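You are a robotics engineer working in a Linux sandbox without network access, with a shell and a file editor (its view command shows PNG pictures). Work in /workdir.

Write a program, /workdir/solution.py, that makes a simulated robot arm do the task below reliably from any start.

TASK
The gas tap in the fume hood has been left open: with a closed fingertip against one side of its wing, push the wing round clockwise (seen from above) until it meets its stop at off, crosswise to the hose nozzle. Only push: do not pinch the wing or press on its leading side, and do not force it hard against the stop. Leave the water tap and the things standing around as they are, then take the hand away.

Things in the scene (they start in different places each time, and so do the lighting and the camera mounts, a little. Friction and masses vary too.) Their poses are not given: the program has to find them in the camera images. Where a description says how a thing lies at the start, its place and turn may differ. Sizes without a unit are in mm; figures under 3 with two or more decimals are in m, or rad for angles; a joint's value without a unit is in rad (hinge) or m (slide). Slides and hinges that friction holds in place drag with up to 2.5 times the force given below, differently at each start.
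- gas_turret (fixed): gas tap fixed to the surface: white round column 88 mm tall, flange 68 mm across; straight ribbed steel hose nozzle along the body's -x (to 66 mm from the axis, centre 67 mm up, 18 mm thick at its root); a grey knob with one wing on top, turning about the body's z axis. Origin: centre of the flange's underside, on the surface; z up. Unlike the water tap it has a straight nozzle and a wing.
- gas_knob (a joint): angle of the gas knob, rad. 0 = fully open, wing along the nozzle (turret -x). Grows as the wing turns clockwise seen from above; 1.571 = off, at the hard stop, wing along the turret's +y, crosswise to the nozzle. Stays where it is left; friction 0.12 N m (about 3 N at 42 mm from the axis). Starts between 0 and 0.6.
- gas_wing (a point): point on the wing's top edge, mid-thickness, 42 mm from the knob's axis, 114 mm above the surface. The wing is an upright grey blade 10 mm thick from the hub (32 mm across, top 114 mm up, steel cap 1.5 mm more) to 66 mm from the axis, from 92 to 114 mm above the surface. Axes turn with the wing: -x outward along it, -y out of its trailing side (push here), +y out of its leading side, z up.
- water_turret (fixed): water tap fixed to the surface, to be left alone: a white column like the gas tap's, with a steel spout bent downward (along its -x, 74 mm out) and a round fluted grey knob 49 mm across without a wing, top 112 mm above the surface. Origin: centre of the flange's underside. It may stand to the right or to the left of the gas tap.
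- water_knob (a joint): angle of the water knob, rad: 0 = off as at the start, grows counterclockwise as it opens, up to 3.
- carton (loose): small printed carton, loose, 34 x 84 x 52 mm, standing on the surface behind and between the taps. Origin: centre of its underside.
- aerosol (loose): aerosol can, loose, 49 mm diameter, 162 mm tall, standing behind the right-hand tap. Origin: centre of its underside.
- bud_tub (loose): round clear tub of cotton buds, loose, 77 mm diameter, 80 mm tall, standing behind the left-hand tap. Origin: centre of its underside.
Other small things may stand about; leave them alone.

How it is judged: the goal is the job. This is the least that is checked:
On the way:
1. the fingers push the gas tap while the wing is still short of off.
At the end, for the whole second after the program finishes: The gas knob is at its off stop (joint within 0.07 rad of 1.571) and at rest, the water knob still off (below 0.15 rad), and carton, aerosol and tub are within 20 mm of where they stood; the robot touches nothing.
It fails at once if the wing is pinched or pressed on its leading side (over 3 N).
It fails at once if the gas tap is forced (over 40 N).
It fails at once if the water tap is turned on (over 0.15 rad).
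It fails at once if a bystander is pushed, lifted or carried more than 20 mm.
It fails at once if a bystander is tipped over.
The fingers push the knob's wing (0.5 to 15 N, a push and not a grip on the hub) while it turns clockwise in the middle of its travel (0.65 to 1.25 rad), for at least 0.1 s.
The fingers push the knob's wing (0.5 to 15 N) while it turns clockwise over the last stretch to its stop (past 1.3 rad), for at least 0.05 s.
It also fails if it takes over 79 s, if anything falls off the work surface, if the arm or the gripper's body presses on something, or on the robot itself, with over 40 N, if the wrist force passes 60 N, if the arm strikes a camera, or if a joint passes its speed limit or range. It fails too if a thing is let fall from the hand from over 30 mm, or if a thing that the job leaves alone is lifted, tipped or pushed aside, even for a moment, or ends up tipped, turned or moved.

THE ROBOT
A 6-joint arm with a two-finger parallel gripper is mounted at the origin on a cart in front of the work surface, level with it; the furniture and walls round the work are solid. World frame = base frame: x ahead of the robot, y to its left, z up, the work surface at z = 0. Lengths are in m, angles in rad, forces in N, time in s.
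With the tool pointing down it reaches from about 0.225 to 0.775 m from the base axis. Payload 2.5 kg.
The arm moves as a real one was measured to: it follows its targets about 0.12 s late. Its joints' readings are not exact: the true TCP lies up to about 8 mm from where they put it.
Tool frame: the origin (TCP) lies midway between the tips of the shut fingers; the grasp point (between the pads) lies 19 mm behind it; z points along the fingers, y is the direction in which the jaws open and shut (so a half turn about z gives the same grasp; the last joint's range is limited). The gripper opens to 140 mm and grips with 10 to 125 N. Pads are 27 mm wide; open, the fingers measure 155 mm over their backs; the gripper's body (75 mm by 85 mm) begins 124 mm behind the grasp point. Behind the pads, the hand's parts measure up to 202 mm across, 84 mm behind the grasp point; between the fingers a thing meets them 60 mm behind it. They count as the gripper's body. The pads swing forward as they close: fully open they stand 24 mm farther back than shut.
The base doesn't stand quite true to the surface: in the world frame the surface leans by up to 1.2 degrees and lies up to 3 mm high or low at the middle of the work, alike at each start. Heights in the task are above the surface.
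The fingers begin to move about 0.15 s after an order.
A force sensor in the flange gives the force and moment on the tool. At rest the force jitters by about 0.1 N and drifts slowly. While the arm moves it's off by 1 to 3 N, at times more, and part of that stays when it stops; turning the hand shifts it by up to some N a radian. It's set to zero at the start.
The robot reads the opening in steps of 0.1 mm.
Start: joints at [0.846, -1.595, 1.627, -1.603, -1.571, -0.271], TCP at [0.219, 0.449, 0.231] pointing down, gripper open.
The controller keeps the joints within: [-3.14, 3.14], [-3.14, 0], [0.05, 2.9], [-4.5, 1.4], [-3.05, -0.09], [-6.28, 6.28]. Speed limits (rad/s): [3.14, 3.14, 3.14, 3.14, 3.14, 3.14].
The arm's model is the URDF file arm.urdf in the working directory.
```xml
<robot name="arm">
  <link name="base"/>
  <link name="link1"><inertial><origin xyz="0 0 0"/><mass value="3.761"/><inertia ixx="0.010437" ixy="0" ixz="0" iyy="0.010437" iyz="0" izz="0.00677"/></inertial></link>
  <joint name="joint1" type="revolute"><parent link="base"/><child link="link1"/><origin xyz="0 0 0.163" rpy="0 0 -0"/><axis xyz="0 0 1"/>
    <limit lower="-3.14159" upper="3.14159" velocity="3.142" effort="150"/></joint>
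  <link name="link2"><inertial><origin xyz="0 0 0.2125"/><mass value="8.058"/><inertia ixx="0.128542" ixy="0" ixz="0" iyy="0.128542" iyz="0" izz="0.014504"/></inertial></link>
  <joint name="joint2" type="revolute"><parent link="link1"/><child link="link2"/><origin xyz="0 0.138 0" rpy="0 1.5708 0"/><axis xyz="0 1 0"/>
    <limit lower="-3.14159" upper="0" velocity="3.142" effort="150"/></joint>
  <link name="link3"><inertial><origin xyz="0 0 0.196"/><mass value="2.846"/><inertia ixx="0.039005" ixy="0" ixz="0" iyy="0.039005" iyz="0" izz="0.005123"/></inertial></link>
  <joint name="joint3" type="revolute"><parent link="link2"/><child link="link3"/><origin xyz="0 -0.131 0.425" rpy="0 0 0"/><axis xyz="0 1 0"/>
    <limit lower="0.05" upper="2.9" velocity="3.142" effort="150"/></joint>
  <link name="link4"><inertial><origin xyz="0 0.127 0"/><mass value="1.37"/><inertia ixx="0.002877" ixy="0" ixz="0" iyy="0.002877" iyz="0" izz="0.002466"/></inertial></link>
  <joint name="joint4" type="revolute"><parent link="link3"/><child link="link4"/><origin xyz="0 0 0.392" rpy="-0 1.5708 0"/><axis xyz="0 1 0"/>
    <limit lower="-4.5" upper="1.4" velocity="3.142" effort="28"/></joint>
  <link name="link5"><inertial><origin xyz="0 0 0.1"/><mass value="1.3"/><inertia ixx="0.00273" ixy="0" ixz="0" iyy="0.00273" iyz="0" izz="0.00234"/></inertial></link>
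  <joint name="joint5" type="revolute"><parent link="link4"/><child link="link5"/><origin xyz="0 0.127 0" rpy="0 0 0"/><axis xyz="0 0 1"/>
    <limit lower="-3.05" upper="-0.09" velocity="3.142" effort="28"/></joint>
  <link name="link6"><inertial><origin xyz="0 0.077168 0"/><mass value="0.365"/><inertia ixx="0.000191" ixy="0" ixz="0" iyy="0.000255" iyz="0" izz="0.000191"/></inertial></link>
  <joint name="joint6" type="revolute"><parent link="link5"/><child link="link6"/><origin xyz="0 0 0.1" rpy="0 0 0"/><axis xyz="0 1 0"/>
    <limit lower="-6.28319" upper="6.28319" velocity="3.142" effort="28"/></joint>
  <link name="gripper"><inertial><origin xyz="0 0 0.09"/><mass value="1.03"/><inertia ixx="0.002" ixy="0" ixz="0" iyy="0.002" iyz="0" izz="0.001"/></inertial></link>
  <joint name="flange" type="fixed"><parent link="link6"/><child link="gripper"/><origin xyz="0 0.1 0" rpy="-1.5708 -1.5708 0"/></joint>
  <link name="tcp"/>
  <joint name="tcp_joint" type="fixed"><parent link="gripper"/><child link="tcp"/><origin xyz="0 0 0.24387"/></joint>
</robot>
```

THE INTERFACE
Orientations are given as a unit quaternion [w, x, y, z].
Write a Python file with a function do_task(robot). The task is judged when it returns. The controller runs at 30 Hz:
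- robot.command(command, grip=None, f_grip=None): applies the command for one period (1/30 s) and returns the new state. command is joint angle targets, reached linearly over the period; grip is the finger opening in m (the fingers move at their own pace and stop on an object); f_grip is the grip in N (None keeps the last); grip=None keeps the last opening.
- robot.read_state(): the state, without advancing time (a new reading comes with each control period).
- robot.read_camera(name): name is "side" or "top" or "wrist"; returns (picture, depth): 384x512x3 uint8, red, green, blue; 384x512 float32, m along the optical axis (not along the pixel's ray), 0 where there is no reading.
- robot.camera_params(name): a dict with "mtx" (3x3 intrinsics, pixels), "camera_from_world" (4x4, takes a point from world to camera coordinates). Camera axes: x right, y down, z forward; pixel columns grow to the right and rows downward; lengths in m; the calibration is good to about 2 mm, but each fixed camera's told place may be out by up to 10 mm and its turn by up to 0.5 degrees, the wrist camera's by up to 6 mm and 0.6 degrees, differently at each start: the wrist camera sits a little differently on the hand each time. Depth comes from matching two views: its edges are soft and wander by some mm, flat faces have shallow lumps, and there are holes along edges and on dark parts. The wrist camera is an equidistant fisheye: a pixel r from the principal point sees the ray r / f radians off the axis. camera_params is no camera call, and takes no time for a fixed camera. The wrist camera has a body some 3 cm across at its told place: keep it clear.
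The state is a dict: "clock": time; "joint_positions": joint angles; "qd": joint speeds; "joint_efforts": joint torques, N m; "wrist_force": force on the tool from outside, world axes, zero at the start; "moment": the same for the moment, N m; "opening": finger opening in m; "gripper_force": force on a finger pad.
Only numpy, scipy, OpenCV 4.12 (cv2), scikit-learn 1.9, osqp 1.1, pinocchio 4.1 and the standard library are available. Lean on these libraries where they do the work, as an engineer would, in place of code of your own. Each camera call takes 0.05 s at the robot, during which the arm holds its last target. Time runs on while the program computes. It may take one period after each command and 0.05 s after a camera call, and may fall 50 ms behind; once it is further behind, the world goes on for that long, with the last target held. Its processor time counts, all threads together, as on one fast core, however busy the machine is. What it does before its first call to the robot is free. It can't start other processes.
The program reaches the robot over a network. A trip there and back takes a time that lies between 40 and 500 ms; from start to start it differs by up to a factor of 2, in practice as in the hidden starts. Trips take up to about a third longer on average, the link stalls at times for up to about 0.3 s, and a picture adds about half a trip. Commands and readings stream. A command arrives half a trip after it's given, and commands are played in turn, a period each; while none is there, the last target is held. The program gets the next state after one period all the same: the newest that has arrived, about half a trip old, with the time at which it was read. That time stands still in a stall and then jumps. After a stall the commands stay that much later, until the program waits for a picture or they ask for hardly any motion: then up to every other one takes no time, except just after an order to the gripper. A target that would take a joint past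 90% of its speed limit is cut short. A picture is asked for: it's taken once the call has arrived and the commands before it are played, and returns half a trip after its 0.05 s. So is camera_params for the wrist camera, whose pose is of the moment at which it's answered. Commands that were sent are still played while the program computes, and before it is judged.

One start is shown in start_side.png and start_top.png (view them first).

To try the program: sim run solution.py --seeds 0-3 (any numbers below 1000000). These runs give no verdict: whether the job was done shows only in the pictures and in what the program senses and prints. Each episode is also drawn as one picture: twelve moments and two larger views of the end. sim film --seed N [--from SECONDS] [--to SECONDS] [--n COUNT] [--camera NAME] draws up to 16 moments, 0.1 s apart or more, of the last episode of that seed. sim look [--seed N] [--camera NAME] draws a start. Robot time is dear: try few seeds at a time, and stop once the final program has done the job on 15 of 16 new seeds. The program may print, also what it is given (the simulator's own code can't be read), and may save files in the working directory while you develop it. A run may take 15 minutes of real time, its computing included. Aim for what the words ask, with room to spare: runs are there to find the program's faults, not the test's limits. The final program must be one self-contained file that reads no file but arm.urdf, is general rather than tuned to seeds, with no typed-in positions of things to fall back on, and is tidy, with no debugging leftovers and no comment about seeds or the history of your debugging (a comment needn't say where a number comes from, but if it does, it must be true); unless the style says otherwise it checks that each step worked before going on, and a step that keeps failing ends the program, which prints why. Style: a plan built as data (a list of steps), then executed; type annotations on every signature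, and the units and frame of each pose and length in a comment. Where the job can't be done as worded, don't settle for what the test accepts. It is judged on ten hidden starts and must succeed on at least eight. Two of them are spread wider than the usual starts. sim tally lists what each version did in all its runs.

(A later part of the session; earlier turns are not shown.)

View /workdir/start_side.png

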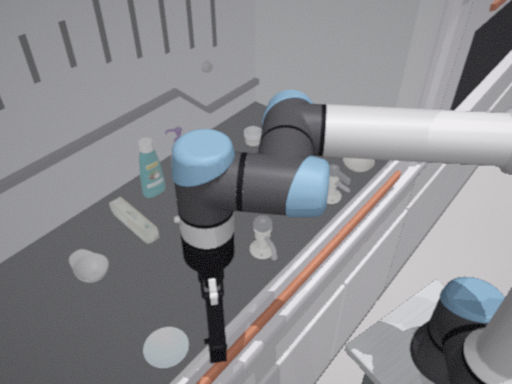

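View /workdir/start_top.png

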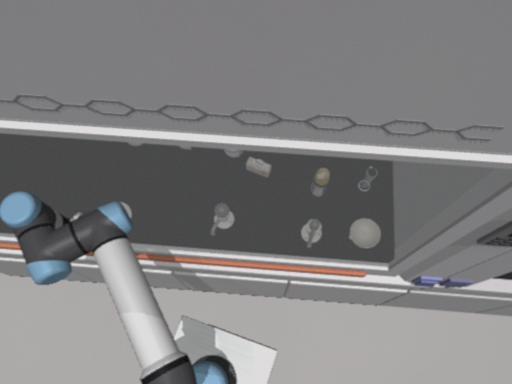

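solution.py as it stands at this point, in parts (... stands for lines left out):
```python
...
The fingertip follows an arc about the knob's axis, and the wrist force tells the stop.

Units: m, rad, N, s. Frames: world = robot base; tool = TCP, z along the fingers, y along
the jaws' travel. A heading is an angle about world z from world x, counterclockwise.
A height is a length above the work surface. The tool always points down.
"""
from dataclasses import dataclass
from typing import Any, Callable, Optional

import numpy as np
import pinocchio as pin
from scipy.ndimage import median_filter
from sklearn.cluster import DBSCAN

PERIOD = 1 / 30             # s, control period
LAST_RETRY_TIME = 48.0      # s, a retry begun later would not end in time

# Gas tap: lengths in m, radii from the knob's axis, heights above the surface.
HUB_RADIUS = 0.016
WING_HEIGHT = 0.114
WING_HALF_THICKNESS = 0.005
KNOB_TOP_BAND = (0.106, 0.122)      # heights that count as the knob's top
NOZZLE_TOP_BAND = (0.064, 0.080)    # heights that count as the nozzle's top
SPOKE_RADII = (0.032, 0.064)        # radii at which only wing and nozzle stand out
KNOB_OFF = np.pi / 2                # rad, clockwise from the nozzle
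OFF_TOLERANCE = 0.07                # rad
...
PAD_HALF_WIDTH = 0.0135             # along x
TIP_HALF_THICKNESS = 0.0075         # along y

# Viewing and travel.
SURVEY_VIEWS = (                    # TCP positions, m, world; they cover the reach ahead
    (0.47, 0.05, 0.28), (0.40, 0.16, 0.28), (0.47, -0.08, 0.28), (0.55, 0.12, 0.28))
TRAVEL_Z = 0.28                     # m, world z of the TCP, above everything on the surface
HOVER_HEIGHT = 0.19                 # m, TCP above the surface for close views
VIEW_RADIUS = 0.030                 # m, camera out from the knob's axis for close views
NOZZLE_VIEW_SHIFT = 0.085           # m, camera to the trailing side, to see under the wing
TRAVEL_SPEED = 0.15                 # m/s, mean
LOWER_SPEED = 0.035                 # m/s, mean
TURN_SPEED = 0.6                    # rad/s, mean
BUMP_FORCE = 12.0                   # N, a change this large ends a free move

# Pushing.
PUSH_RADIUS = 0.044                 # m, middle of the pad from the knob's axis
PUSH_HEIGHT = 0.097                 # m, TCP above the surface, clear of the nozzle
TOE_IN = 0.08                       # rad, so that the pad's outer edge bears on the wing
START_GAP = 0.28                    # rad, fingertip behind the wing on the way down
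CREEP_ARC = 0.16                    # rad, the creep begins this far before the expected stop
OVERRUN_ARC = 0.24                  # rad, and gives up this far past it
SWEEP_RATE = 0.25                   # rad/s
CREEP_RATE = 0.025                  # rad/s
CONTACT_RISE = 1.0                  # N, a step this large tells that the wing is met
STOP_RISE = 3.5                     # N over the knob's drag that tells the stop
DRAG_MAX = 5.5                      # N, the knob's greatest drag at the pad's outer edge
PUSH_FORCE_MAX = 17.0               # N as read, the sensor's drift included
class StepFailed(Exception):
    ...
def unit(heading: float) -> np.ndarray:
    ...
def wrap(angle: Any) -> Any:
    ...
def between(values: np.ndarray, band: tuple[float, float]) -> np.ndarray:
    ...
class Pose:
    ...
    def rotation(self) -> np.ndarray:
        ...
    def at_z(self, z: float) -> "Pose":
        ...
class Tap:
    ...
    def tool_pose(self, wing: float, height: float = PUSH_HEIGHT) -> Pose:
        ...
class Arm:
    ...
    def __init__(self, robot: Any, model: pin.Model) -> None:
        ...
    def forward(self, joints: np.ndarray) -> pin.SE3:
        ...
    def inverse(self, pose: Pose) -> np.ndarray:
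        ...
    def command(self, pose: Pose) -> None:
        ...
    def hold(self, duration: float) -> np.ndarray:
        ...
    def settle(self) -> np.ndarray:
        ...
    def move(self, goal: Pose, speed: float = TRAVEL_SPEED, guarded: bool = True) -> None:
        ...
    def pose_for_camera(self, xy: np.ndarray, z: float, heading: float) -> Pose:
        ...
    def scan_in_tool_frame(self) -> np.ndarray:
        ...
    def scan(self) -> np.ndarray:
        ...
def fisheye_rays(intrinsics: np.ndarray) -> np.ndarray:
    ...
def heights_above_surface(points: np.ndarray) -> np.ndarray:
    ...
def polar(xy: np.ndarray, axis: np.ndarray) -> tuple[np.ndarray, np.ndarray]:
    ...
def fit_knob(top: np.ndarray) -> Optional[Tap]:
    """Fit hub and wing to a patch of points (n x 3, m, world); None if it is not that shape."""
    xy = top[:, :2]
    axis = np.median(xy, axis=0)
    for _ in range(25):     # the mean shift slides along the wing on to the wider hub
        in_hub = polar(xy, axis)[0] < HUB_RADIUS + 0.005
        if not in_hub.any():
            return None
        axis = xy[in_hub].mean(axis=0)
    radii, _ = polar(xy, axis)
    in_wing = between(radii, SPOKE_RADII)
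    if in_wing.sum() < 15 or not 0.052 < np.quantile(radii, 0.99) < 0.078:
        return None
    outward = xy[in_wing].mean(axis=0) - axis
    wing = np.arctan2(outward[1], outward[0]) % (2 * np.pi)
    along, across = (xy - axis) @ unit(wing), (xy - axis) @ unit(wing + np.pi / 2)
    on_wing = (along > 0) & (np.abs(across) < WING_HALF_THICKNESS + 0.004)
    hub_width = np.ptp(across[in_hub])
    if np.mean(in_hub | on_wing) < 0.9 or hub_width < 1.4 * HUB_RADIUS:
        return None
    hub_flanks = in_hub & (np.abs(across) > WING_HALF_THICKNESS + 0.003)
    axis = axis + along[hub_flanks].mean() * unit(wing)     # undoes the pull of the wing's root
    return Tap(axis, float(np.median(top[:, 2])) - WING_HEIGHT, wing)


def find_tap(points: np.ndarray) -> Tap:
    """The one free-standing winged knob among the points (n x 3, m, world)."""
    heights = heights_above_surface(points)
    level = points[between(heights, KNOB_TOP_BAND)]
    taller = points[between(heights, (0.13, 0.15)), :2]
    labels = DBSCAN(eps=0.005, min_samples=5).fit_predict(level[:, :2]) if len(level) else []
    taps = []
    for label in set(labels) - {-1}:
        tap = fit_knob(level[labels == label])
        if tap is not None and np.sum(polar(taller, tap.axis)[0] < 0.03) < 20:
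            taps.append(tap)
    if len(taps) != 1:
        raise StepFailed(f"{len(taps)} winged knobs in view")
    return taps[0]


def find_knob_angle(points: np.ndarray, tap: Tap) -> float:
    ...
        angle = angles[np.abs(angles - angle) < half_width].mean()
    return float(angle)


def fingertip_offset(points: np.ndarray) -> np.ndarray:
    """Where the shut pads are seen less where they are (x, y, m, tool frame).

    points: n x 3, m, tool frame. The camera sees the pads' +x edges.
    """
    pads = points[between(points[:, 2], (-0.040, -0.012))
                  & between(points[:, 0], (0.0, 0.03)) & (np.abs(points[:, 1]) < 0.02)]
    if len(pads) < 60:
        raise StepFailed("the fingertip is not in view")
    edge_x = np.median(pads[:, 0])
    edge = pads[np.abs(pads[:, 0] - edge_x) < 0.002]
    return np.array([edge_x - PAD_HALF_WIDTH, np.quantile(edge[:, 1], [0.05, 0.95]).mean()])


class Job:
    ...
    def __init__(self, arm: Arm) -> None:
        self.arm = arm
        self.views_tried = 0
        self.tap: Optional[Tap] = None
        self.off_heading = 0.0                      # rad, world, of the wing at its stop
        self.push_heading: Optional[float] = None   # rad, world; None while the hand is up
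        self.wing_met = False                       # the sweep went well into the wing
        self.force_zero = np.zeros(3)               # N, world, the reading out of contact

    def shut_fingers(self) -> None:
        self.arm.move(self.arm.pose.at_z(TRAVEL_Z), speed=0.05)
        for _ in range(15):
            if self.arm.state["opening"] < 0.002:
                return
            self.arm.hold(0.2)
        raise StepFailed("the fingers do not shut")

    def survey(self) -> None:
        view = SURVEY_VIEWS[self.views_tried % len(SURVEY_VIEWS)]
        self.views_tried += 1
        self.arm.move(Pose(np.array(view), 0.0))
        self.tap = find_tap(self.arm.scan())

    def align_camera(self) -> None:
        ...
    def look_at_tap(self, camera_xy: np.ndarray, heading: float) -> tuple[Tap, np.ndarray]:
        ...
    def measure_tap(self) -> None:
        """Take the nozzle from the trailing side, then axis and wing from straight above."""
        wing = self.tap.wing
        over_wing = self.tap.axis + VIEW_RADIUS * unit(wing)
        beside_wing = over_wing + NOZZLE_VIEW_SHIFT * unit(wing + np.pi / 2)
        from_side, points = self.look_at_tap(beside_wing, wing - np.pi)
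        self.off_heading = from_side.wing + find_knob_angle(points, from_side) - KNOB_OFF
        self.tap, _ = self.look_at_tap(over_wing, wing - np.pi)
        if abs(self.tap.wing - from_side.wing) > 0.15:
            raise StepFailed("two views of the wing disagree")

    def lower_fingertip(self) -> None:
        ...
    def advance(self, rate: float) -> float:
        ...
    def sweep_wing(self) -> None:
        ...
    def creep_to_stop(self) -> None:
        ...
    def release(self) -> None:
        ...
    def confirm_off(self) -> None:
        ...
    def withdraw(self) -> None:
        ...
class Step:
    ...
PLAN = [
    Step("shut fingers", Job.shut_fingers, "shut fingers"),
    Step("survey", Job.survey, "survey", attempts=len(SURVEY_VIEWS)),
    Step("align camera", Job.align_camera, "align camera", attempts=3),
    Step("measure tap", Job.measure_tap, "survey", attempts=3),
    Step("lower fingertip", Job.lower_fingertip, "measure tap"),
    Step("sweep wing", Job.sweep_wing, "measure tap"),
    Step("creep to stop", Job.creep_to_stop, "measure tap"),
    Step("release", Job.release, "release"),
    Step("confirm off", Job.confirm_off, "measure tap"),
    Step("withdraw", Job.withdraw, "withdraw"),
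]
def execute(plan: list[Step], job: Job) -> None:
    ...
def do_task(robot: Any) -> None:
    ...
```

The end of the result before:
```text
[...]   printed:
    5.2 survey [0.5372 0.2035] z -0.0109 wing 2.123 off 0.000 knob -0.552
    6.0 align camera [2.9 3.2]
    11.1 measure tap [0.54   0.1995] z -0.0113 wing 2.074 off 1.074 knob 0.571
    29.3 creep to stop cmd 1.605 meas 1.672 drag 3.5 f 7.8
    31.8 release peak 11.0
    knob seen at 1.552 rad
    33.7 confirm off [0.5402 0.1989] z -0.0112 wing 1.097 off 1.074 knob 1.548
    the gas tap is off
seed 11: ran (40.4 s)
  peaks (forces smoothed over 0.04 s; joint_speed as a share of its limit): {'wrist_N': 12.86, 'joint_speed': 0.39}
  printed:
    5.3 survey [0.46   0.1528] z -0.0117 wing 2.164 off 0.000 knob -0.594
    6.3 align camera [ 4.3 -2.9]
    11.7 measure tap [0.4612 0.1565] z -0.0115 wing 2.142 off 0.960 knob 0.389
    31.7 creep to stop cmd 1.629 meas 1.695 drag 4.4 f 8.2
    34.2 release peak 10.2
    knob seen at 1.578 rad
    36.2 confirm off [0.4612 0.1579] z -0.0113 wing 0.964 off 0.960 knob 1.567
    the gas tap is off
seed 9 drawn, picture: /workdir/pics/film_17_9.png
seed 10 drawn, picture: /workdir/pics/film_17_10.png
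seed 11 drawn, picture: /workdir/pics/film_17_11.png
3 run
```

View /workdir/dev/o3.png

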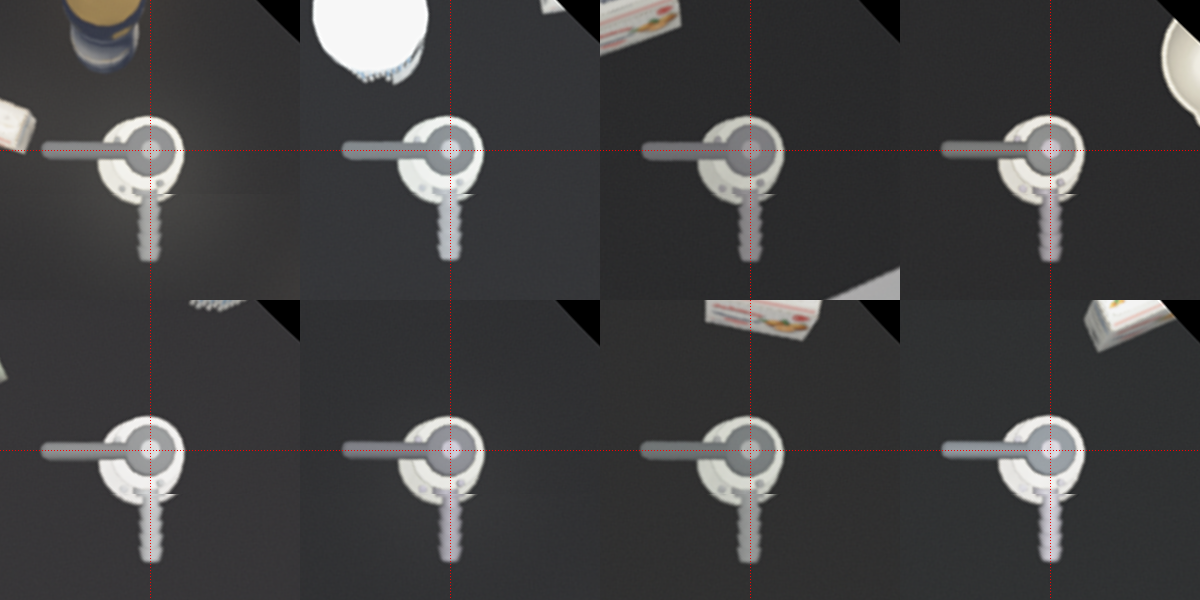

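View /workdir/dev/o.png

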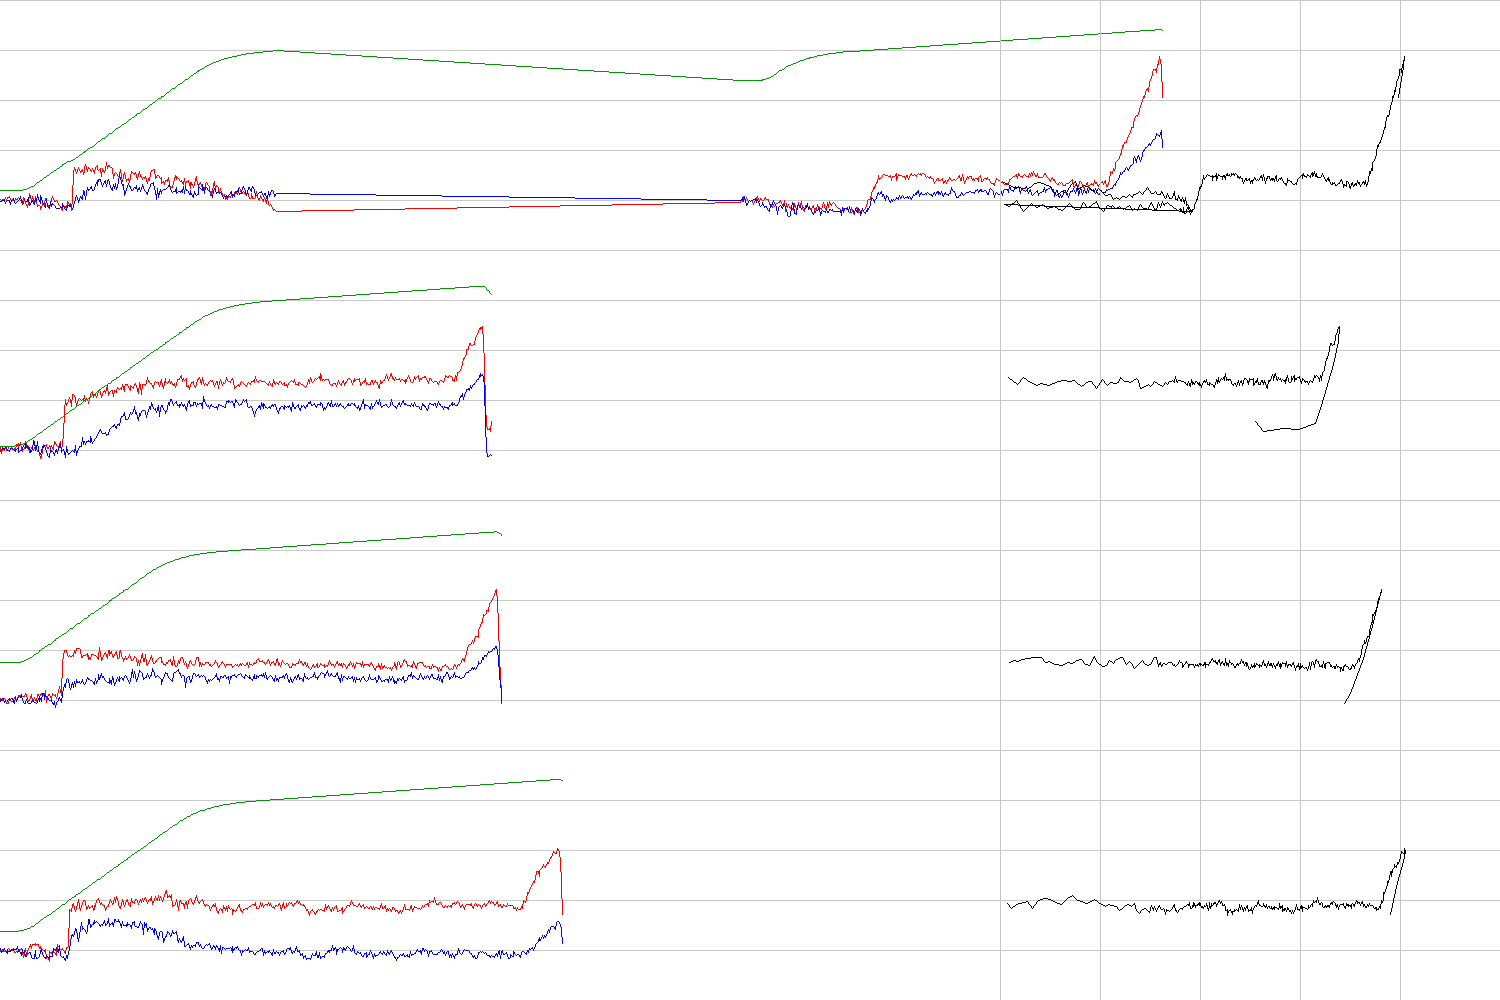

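```bash
cd /workdir; python3 - <<'E'
s=open('solution.py').read()
def r(a,b):
    global s
    assert s.count(a)==1,a
    s=s.replace(a,b)
r("LAST_RETRY_TIME = 48.0 ","LAST_RETRY_TIME = 44.0 ")
r("NOZZLE_VIEW_SHIFT = 0.085           # m, camera to the trailing side, to see under the wing",
  "NOZZLE_VIEW_SHIFTS = (0.08, 0.04)   # m, camera to the trailing side to see under the wing;\n                                    # the second keeps it farther inside the hood's front")
r("        self.views_tried = 0\n","        self.survey_views = cycle(SURVEY_VIEWS)\n        self.nozzle_view_shifts = cycle(NOZZLE_VIEW_SHIFTS)\n")
r('''        view = SURVEY_VIEWS[self.views_tried % len(SURVEY_VIEWS)]
        self.views_tried += 1
        self.arm.move(Pose(np.array(view), 0.0))
''','''        self.arm.move(Pose(np.array(next(self.survey_views)), 0.0))
''')
r("NOZZLE_VIEW_SHIFT * unit","next(self.nozzle_view_shifts) * unit")
r("from typing","from itertools import cycle\nfrom typing")
r("        # 4x4, m\n","        # 4x4, m: takes a point from the camera frame to the tool frame\n")
r("lengths in m, radii from the knob's axis, heights above the surface.","lengths in m, radii from the knob's axis, heights above the surface.")
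r('''    """Fit hub and wing to a patch of points (n x 3, m, world); None if it is not that shape."""
''','''    """Fit hub and wing to a patch of points (n x 3, m, world); None if it is not that shape.

    The margins on the knob's sizes, m, allow for the soft edges of the depth picture.
    """
''')
r('''(0.13, 0.15)), :2]
''','''(0.13, 0.15)), :2]      # m, above any knob
''')
r('''    hub_flanks = in_hub & (np.abs(across) > WING_HALF_THICKNESS + 0.003)
''','''    hub_flanks = in_hub & (np.abs(across) > WING_HALF_THICKNESS + 0.003)
''')
r("The camera sees the pads' +x edges.","The camera sees the pads' +x edges; the stretch just behind\n    the tip is used.")
r("> 0.014:","> 0.014:      # m, more than the mount can be out")
r("> 0.025:","> 0.025:    # m")
r("> 0.15:","> 0.15:          # rad")
r("> 5.0:","> 5.0:     # N")
r('["opening"] < 0.002:','["opening"] < 0.002:   # m')
open('solution.py','w').write(s)
E
sim run solution.py --seeds 100-107
```

```text
seed 100: ran (40.28 s)
  peaks (forces smoothed over 0.04 s; joint_speed as a share of its limit): {'wrist_N': 12.29, 'joint_speed': 0.35}
  printed:
    knob seen at 1.555 rad
    the gas tap is off
seed 101: ran (40.27 s)
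  peaks (forces smoothed over 0.04 s; joint_speed as a share of its limit): {'wrist_N': 13.67, 'joint_speed': 0.3}
  printed:
    knob seen at 1.554 rad
    the gas tap is off
seed 102: ran (41.16 s)
  peaks (forces smoothed over 0.04 s; joint_speed as a share of its limit): {'wrist_N': 13.82, 'joint_speed': 0.37}
  printed:
    knob seen at 1.537 rad
    the gas tap is off
seed 103: ran (40.38 s)
  peaks (forces smoothed over 0.04 s; joint_speed as a share of its limit): {'wrist_N': 16.58, 'joint_speed': 0.33}
  printed:
    knob seen at 1.558 rad
    the gas tap is off
seed 104: ran (36.85 s)
  peaks (forces smoothed over 0.04 s; joint_speed as a share of its limit): {'wrist_N': 11.73, 'joint_speed': 0.39}
  printed:
    knob seen at 1.545 rad
    the gas tap is off
seed 105: ran (39.81 s)
  peaks (forces smoothed over 0.04 s; joint_speed as a share of its limit): {'wrist_N': 13.55, 'joint_speed': 0.28}
  printed:
    knob seen at 1.558 rad
    the gas tap is off
seed 106: ran (38.9 s)
  peaks (forces smoothed over 0.04 s; joint_speed as a share of its limit): {'wrist_N': 11.96, 'joint_speed': 0.3}
  printed:
    knob seen at 1.563 rad
    the gas tap is off
seed 107: ran (34.92 s)
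  peaks (forces smoothed over 0.04 s; joint_speed as a share of its limit): {'wrist_N': 10.21, 'joint_speed': 0.28}
  printed:
    knob seen at 1.542 rad
    the gas tap is off
seed 100 drawn, picture: /workdir/pics/film_25_100.png
seed 101 drawn, picture: /workdir/pics/film_25_101.png
seed 102 drawn, picture: /workdir/pics/film_25_102.png
seed 103 drawn, picture: /workdir/pics/film_25_103.png
seed 104 drawn, picture: /workdir/pics/film_25_104.png
seed 105 drawn, picture: /workdir/pics/film_25_105.png
seed 106 drawn, picture: /workdir/pics/film_25_106.png
seed 107 drawn, picture: /workdir/pics/film_25_107.png
8 run
```

```bash
cd /workdir; sim run solution.py --seeds 108-115; sim tally; python3 - <<'E'
import cv2,glob,numpy as np
t=[cv2.imread(glob.glob(f'pics/film_*_{s}.png')[0])[675:1025,50:550] for s in range(100,116)]
cv2.imwrite('dev/ends.png',np.vstack([np.hstack(t[i:i+4]) for i in range(0,16,4)]).astype('f4')*1.4)
E
sim film --seed 103 --from 12 --to 36 --n 12 --camera wrist
```

View /workdir/dev/ends.png

```text
seed 108: ran (41.06 s)
  peaks (forces smoothed over 0.04 s; joint_speed as a share of its limit): {'wrist_N': 14.18, 'joint_speed': 0.32}
  printed:
    knob seen at 1.572 rad
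    the gas tap is off
seed 109: ran (37.66 s)
  peaks (forces smoothed over 0.04 s; joint_speed as a share of its limit): {'wrist_N': 13.14, 'joint_speed': 0.26}
  printed:
    knob seen at 1.575 rad
    the gas tap is off
seed 110: ran (37.43 s)
  peaks (forces smoothed over 0.04 s; joint_speed as a share of its limit): {'wrist_N': 12.15, 'joint_speed': 0.28}
  printed:
    knob seen at 1.591 rad
    the gas tap is off
seed 111: ran (39.42 s)
  peaks (forces smoothed over 0.04 s; joint_speed as a share of its limit): {'wrist_N': 13.29, 'joint_speed': 0.28}
  printed:
    knob seen at 1.570 rad
    the gas tap is off
seed 112: ran (39.77 s)
  peaks (forces smoothed over 0.04 s; joint_speed as a share of its limit): {'wrist_N': 10.69, 'joint_speed': 0.42}
  printed:
    knob seen at 1.559 rad
    the gas tap is off
seed 113: ran (35.08 s)
  peaks (forces smoothed over 0.04 s; joint_speed as a share of its limit): {'wrist_N': 11.31, 'joint_speed': 0.29}
  printed:
    knob seen at 1.556 rad
    the gas tap is off
seed 114: ran (37.62 s)
  peaks (forces smoothed over 0.04 s; joint_speed as a share of its limit): {'wrist_N': 11.56, 'joint_speed': 0.29}
  printed:
    knob seen at 1.600 rad
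    the gas tap is off
seed 115: ran (35.93 s)
  peaks (forces smoothed over 0.04 s; joint_speed as a share of its limit): {'wrist_N': 12.27, 'joint_speed': 0.31}
  printed:
    knob seen at 1.523 rad
    the gas tap is off
seed 108 drawn, picture: /workdir/pics/film_33_108.png
seed 109 drawn, picture: /workdir/pics/film_33_109.png
seed 110 drawn, picture: /workdir/pics/film_33_110.png
seed 111 drawn, picture: /workdir/pics/film_33_111.png
seed 112 drawn, picture: /workdir/pics/film_33_112.png
seed 113 drawn, picture: /workdir/pics/film_33_113.png
seed 114 drawn, picture: /workdir/pics/film_33_114.png
seed 115 drawn, picture: /workdir/pics/film_33_115.png
8 run
version 1, dev/probe0.py: 4 runs, on seeds 0-3; peak wrist force 0 N, highest fall 0 mm, largest shift of a thing to be left alone 0 mm
version 2, dev/probe1.py: 1 runs, on seeds 0; peak wrist force 0 N, highest fall 0 mm, largest shift of a thing to be left alone 0 mm
version 3, dev/dbg.py: 2 runs, on seeds 0-1; peak wrist force 11 N, highest fall 0 mm, largest shift of a thing to be left alone 0 mm
version 4, dev/dbg.py: 6 runs, on seeds 2-7; peak wrist force 16 N, highest fall 0 mm, largest shift of a thing to be left alone 0 mm
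version 5, dev/fault.py: 1 runs, on seeds 8; peak wrist force 17 N, highest fall 0 mm, largest shift of a thing to be left alone 0 mm
version 6, dev/dbg.py: 3 runs, on seeds 9-11; peak wrist force 13 N, highest fall 0 mm, largest shift of a thing to be left alone 0 mm
version 7, solution.py as it stands: 16 runs, on seeds 100-115; peak wrist force 17 N, highest fall 0 mm, largest shift of a thing to be left alone 0 mm
picture: /workdir/pics/part_0_103.png
[ WARN:0@0.500] global loadsave.cpp:1063 imwrite_ Unsupported depth image for selected encoder is fallbacked to CV_8U.
```

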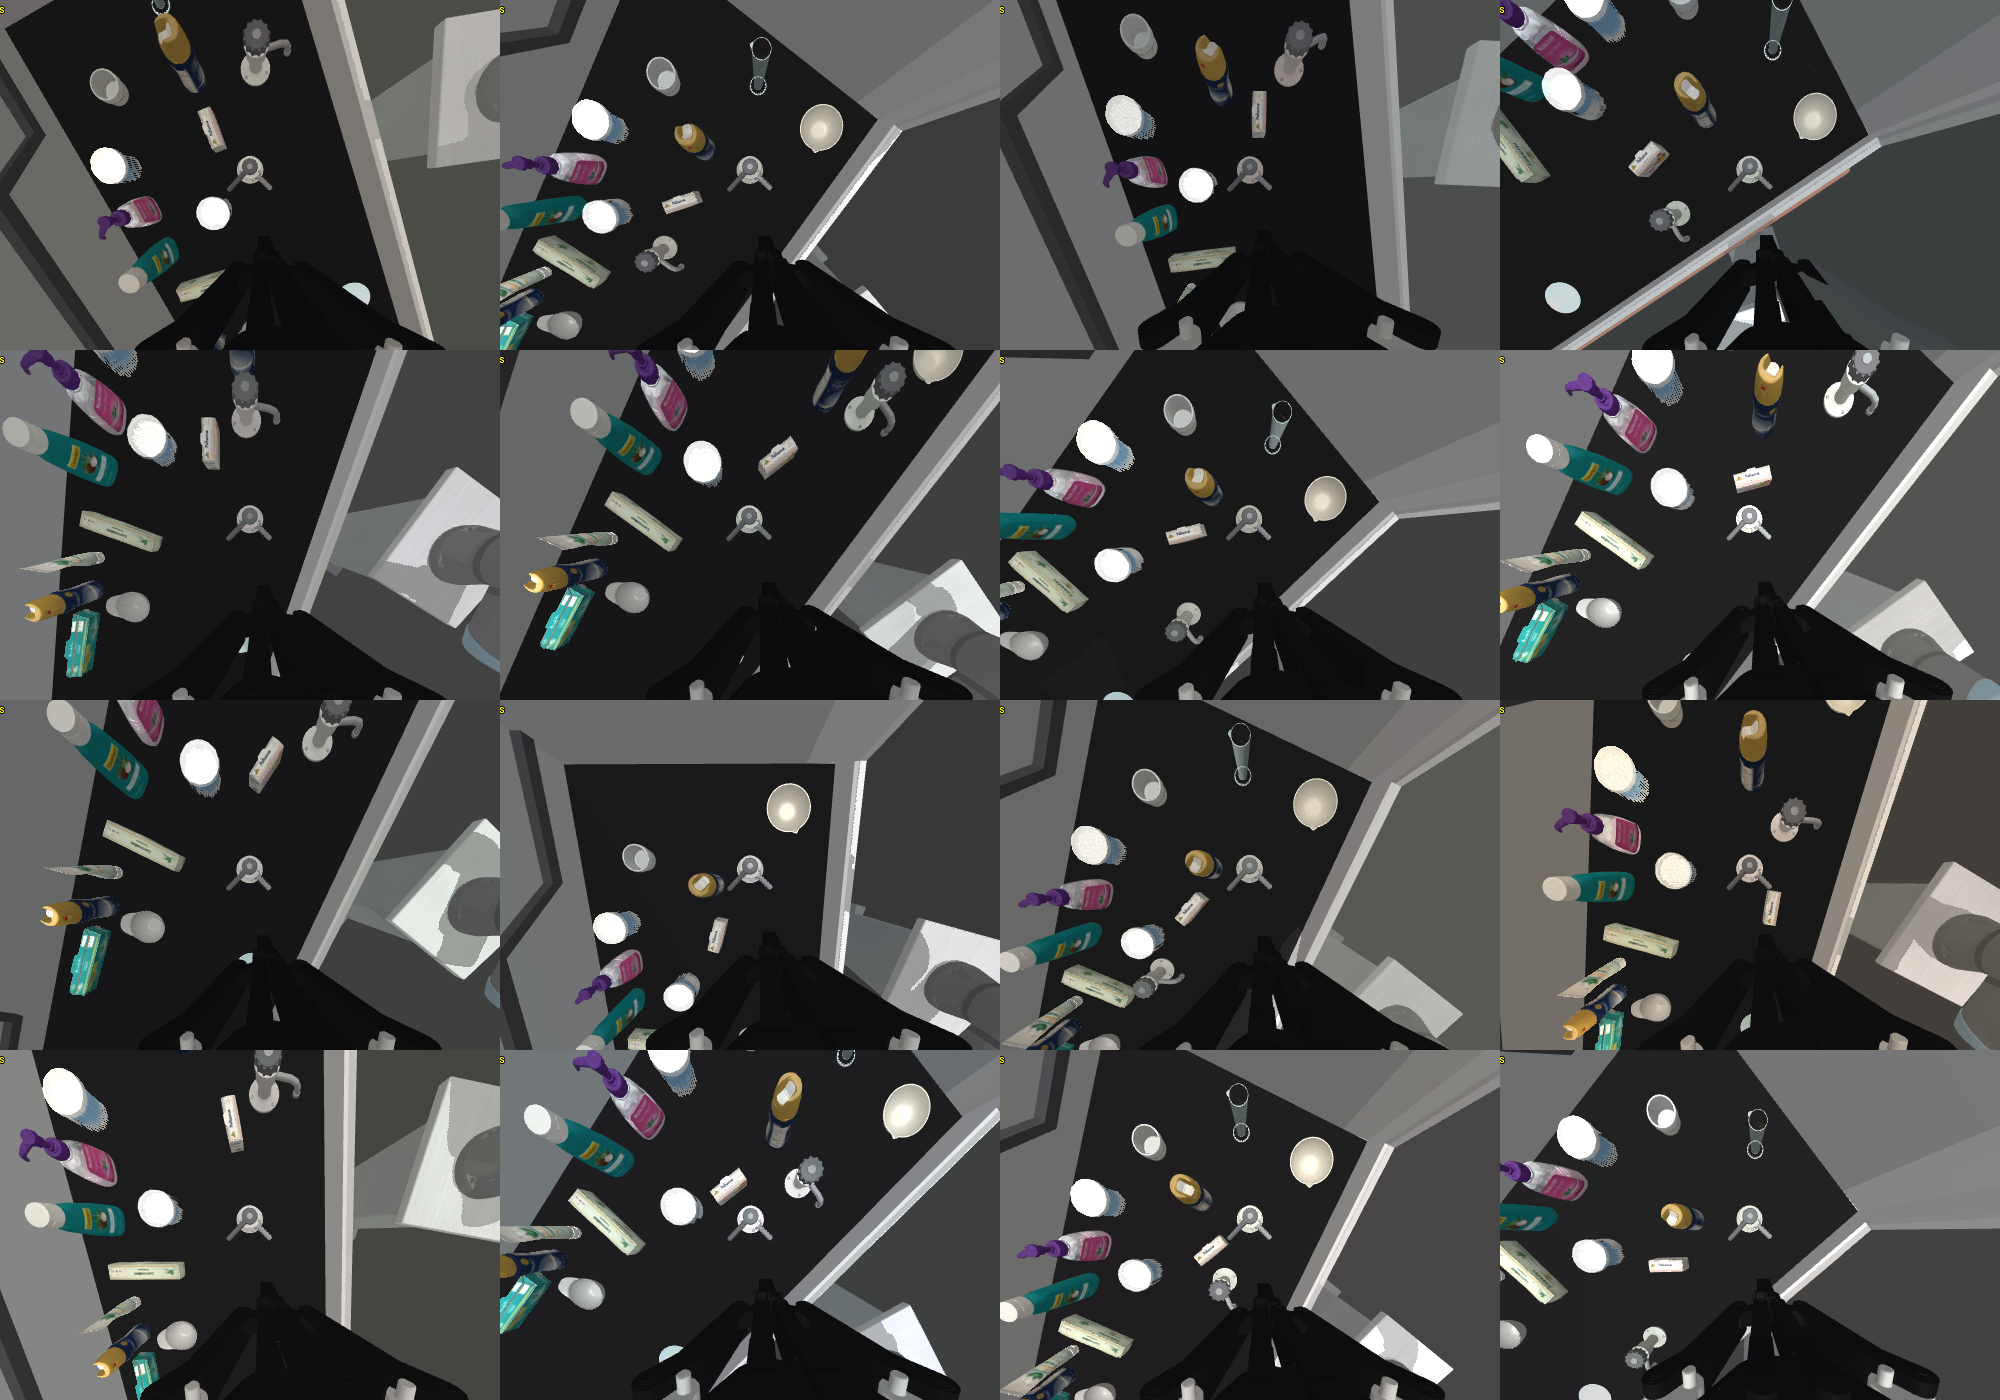

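View /workdir/pics/part_0_103.png

```bash
cd /workdir; sed -n '1,65p;290,460p' solution.py
```

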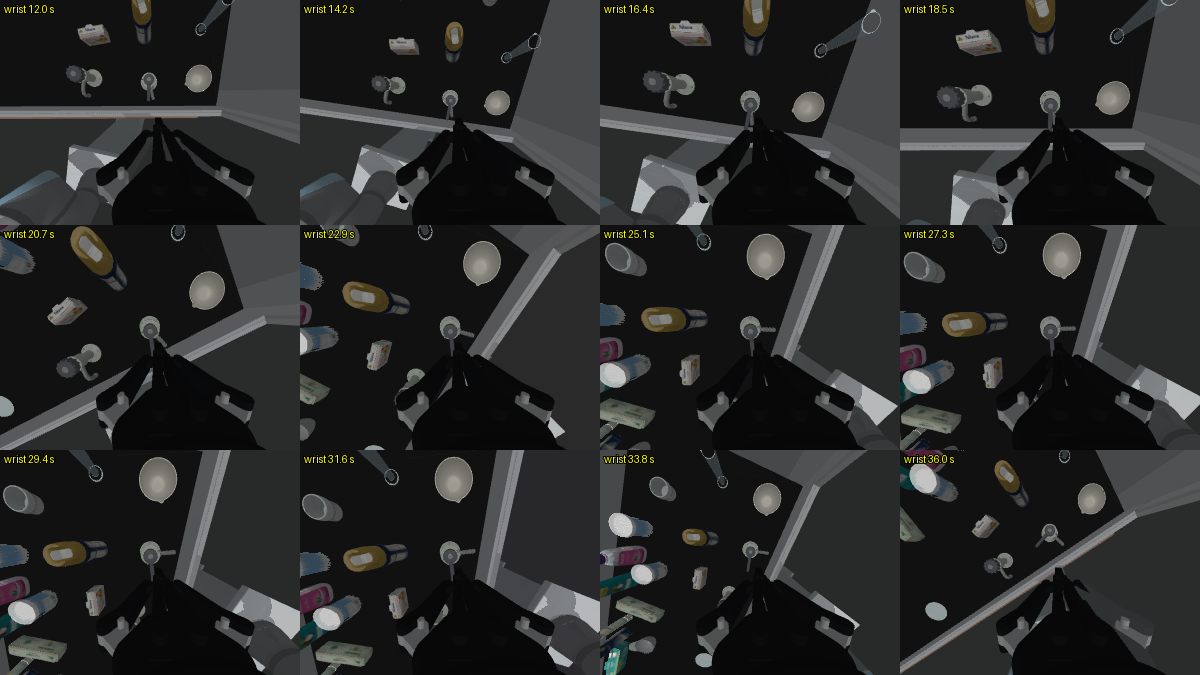

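```text
"""Turn the gas tap off by pushing its wing round with the back of a shut fingertip.

The wrist camera finds the tap, since the fixed cameras' depth ends at the hood's front.
The fingertip follows an arc about the knob's axis, and the wrist force tells the stop.

Units: m, rad, N, s. Frames: world = robot base; tool = TCP, z along the fingers, y along
the jaws' travel. A heading is an angle about world z from world x, counterclockwise.
A height is a length above the work surface. The tool always points down.
"""
from dataclasses import dataclass
from itertools import cycle
from typing import Any, Callable, Optional

import numpy as np
import pinocchio as pin
from scipy.ndimage import median_filter
from sklearn.cluster import DBSCAN

PERIOD = 1 / 30             # s, control period
LAST_RETRY_TIME = 44.0      # s, a retry begun later would not end in time

# Gas tap: lengths in m, radii from the knob's axis, heights above the surface.
HUB_RADIUS = 0.016
WING_HEIGHT = 0.114
WING_HALF_THICKNESS = 0.005
KNOB_TOP_BAND = (0.106, 0.122)      # heights that count as the knob's top
NOZZLE_TOP_BAND = (0.064, 0.080)    # heights that count as the nozzle's top
SPOKE_RADII = (0.032, 0.064)        # radii at which only wing and nozzle stand out
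KNOB_OFF = np.pi / 2                # rad, clockwise from the nozzle
OFF_TOLERANCE = 0.07                # rad

# Shut fingertip: m, tool frame.
PAD_HALF_WIDTH = 0.0135             # along x
TIP_HALF_THICKNESS = 0.0075         # along y

# Viewing and travel.
SURVEY_VIEWS = (                    # TCP positions, m, world; they cover the reach ahead
    (0.47, 0.05, 0.28), (0.40, 0.16, 0.28), (0.47, -0.08, 0.28), (0.55, 0.12, 0.28))
TRAVEL_Z = 0.28                     # m, world z of the TCP, above everything on the surface
HOVER_HEIGHT = 0.19                 # m, TCP above the surface for close views
VIEW_RADIUS = 0.030                 # m, camera out from the knob's axis for close views
NOZZLE_VIEW_SHIFTS = (0.08, 0.04)   # m, camera to the trailing side to see under the wing;
                                    # the second keeps it farther inside the hood's front
TRAVEL_SPEED = 0.15                 # m/s, mean
LOWER_SPEED = 0.035                 # m/s, mean
TURN_SPEED = 0.6                    # rad/s, mean
BUMP_FORCE = 12.0                   # N, a change this large ends a free move

# Pushing.
PUSH_RADIUS = 0.044                 # m, middle of the pad from the knob's axis
PUSH_HEIGHT = 0.097                 # m, TCP above the surface, clear of the nozzle
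TOE_IN = 0.08                       # rad, so that the pad's outer edge bears on the wing
START_GAP = 0.28                    # rad, fingertip behind the wing on the way down
CREEP_ARC = 0.16                    # rad, the creep begins this far before the expected stop
OVERRUN_ARC = 0.24                  # rad, and gives up this far past it
SWEEP_RATE = 0.25                   # rad/s
CREEP_RATE = 0.025                  # rad/s
CONTACT_RISE = 1.0                  # N, a step this large tells that the wing is met
STOP_RISE = 3.5                     # N over the knob's drag that tells the stop
DRAG_MAX = 5.5                      # N, the knob's greatest drag at the pad's outer edge
PUSH_FORCE_MAX = 17.0               # N as read, the sensor's drift included


class StepFailed(Exception):
    """A step did not have its intended effect."""
    angle = trials[support.argmax()]
    for _ in range(5):
        angle = angles[np.abs(angles - angle) < half_width].mean()
    return float(angle)


def fingertip_offset(points: np.ndarray) -> np.ndarray:
    """Where the shut pads are seen less where they are (x, y, m, tool frame).

    points: n x 3, m, tool frame. The camera sees the pads' +x edges; the stretch just behind
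    the tip is used.
    """
    pads = points[between(points[:, 2], (-0.040, -0.012))
                  & between(points[:, 0], (0.0, 0.03)) & (np.abs(points[:, 1]) < 0.02)]
    if len(pads) < 60:
        raise StepFailed("the fingertip is not in view")
    edge_x = np.median(pads[:, 0])
    edge = pads[np.abs(pads[:, 0] - edge_x) < 0.002]
    return np.array([edge_x - PAD_HALF_WIDTH, np.quantile(edge[:, 1], [0.05, 0.95]).mean()])


class Job:
    """The steps' actions and what they have learnt. Each checks its own result."""

    def __init__(self, arm: Arm) -> None:
        self.arm = arm
        self.survey_views = cycle(SURVEY_VIEWS)
        self.nozzle_view_shifts = cycle(NOZZLE_VIEW_SHIFTS)
        self.tap: Optional[Tap] = None
        self.off_heading = 0.0                      # rad, world, of the wing at its stop
        self.push_heading: Optional[float] = None   # rad, world; None while the hand is up
        self.wing_met = False                       # the sweep went well into the wing
        self.force_zero = np.zeros(3)               # N, world, the reading out of contact

    def shut_fingers(self) -> None:
        self.arm.move(self.arm.pose.at_z(TRAVEL_Z), speed=0.05)
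        for _ in range(15):
            if self.arm.state["opening"] < 0.002:   # m
                return
            self.arm.hold(0.2)
        raise StepFailed("the fingers do not shut")

    def survey(self) -> None:
        self.arm.move(Pose(np.array(next(self.survey_views)), 0.0))
        self.tap = find_tap(self.arm.scan())

    def align_camera(self) -> None:
        """Shift the camera's told place so that it sees the fingertip where that is."""
        offset = fingertip_offset(self.arm.scan_in_tool_frame())
        if np.linalg.norm(offset) > 0.014:      # m, more than the mount can be out
            raise StepFailed(f"the fingertip is seen {offset.round(3)} m out of place")
        self.arm.tool_from_camera[:2, 3] -= offset

    def look_at_tap(self, camera_xy: np.ndarray, heading: float) -> tuple[Tap, np.ndarray]:
        """The tap and all points (m, world) seen from over camera_xy (m, world).

        heading: rad, world, of the tool.
        """
        self.arm.move(self.arm.pose_for_camera(
            camera_xy, self.tap.surface_z + HOVER_HEIGHT, heading))
        points = self.arm.scan()
        tap = find_tap(points)
        if np.linalg.norm(tap.axis - self.tap.axis) > 0.025:    # m
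            raise StepFailed("the tap is not where it was seen before")
        return tap, points

    def measure_tap(self) -> None:
        """Take the nozzle from the trailing side, then axis and wing from straight above."""
        wing = self.tap.wing
        over_wing = self.tap.axis + VIEW_RADIUS * unit(wing)
        beside_wing = over_wing + next(self.nozzle_view_shifts) * unit(wing + np.pi / 2)
        from_side, points = self.look_at_tap(beside_wing, wing - np.pi)
        self.off_heading = from_side.wing + find_knob_angle(points, from_side) - KNOB_OFF
        self.tap, _ = self.look_at_tap(over_wing, wing - np.pi)
        if abs(self.tap.wing - from_side.wing) > 0.15:          # rad
            raise StepFailed("two views of the wing disagree")

    def lower_fingertip(self) -> None:
        heading = self.tap.wing + START_GAP
        self.arm.move(self.tap.tool_pose(heading, HOVER_HEIGHT))
        self.push_heading = heading
        self.arm.move(self.tap.tool_pose(heading, WING_HEIGHT + 0.015), speed=0.08)
        force_above = self.arm.settle()
        self.arm.move(self.tap.tool_pose(heading), speed=LOWER_SPEED)
        self.force_zero = self.arm.settle()
        if np.linalg.norm(self.force_zero - force_above) > 5.0:     # N
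            raise StepFailed("the fingertip came down on something")

    def advance(self, rate: float) -> float:
        """Go clockwise for a period at this rate, rad/s; returns the push on the wing, N."""
        self.push_heading -= rate * PERIOD
        self.arm.command(self.tap.tool_pose(self.push_heading))
        reaction = self.arm.state["wrist_force"] - self.force_zero
        return float(reaction[:2] @ unit(self.push_heading + np.pi / 2))

    def sweep_wing(self) -> None:
        """Push the wing round to a little short of its stop, easing in and out."""
        rate = 0.0      # rad/s
        pushes = []     # N, one for each period
        while (remaining := self.push_heading - self.off_heading - CREEP_ARC) > 0:
            rate = min(rate + 0.5 * PERIOD, SWEEP_RATE, CREEP_RATE + remaining)
            pushes.append(self.advance(rate))
            if pushes[-1] > PUSH_FORCE_MAX:
                raise StepFailed("the wing is blocked short of off")
        self.wing_met = self.tap.wing - self.push_heading > START_GAP
        if self.wing_met:
            smooth = median_filter(pushes, size=7)
            if np.max(smooth[10:] - smooth[:-10]) < CONTACT_RISE:
                raise StepFailed("the fingertip did not meet the wing")

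    def creep_to_stop(self) -> None:
        """Go on slowly until the force rises clearly above the knob's drag."""
        pushes = []     # N, one for each period
        clock = None
        while self.push_heading > self.off_heading - OVERRUN_ARC:
            link_stalled = self.arm.state["clock"] == clock
            clock = self.arm.state["clock"]
            pushes.append(self.advance(0.0 if link_stalled else CREEP_RATE))
            drag = np.median(pushes[:45]) if self.wing_met else DRAG_MAX
            if len(pushes) >= 3 and min(pushes[-3:]) > min(drag + STOP_RISE, PUSH_FORCE_MAX):
                return
        raise StepFailed("no stop was felt")

    def release(self) -> None:
        """If the fingertip is down, draw it back from the wing and lift it clear."""
        if self.push_heading is None:
            return
        if self.push_heading < self.tap.wing:
            for _ in range(round(START_GAP / (2 * SWEEP_RATE) / PERIOD)):
                self.advance(-2 * SWEEP_RATE)
        self.arm.move(self.arm.pose.at_z(self.tap.surface_z + HOVER_HEIGHT), 0.08, guarded=False)
        self.arm.settle()
        self.push_heading = None

    def confirm_off(self) -> None:
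        """Look from between wing and nozzle to see that they stand crosswise."""
        bisector = self.off_heading + KNOB_OFF / 2
        self.tap, points = self.look_at_tap(
            self.tap.axis + VIEW_RADIUS * unit(bisector), bisector - np.pi)
        angle = find_knob_angle(points, self.tap)
        print(f"knob seen at {angle:.3f} rad")
        if angle < KNOB_OFF - OFF_TOLERANCE:
            raise StepFailed("the wing is short of off")

    def withdraw(self) -> None:
        self.arm.move(self.arm.pose.at_z(TRAVEL_Z), speed=0.1)
        self.arm.settle()


@dataclass(frozen=True)
class Step:
    name: str
    action: Callable[[Job], None]
    retry_from: str         # name of the step to take up again if this one fails
    attempts: int = 2


PLAN = [
    Step("shut fingers", Job.shut_fingers, "shut fingers"),
    Step("survey", Job.survey, "survey", attempts=len(SURVEY_VIEWS)),
    Step("align camera", Job.align_camera, "align camera", attempts=3),
    Step("measure tap", Job.measure_tap, "survey", attempts=3),
    Step("lower fingertip", Job.lower_fingertip, "measure tap"),
    Step("sweep wing", Job.sweep_wing, "measure tap"),
    Step("creep to stop", Job.creep_to_stop, "measure tap"),
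    Step("release", Job.release, "release"),
    Step("confirm off", Job.confirm_off, "measure tap"),
    Step("withdraw", Job.withdraw, "withdraw"),
]
```

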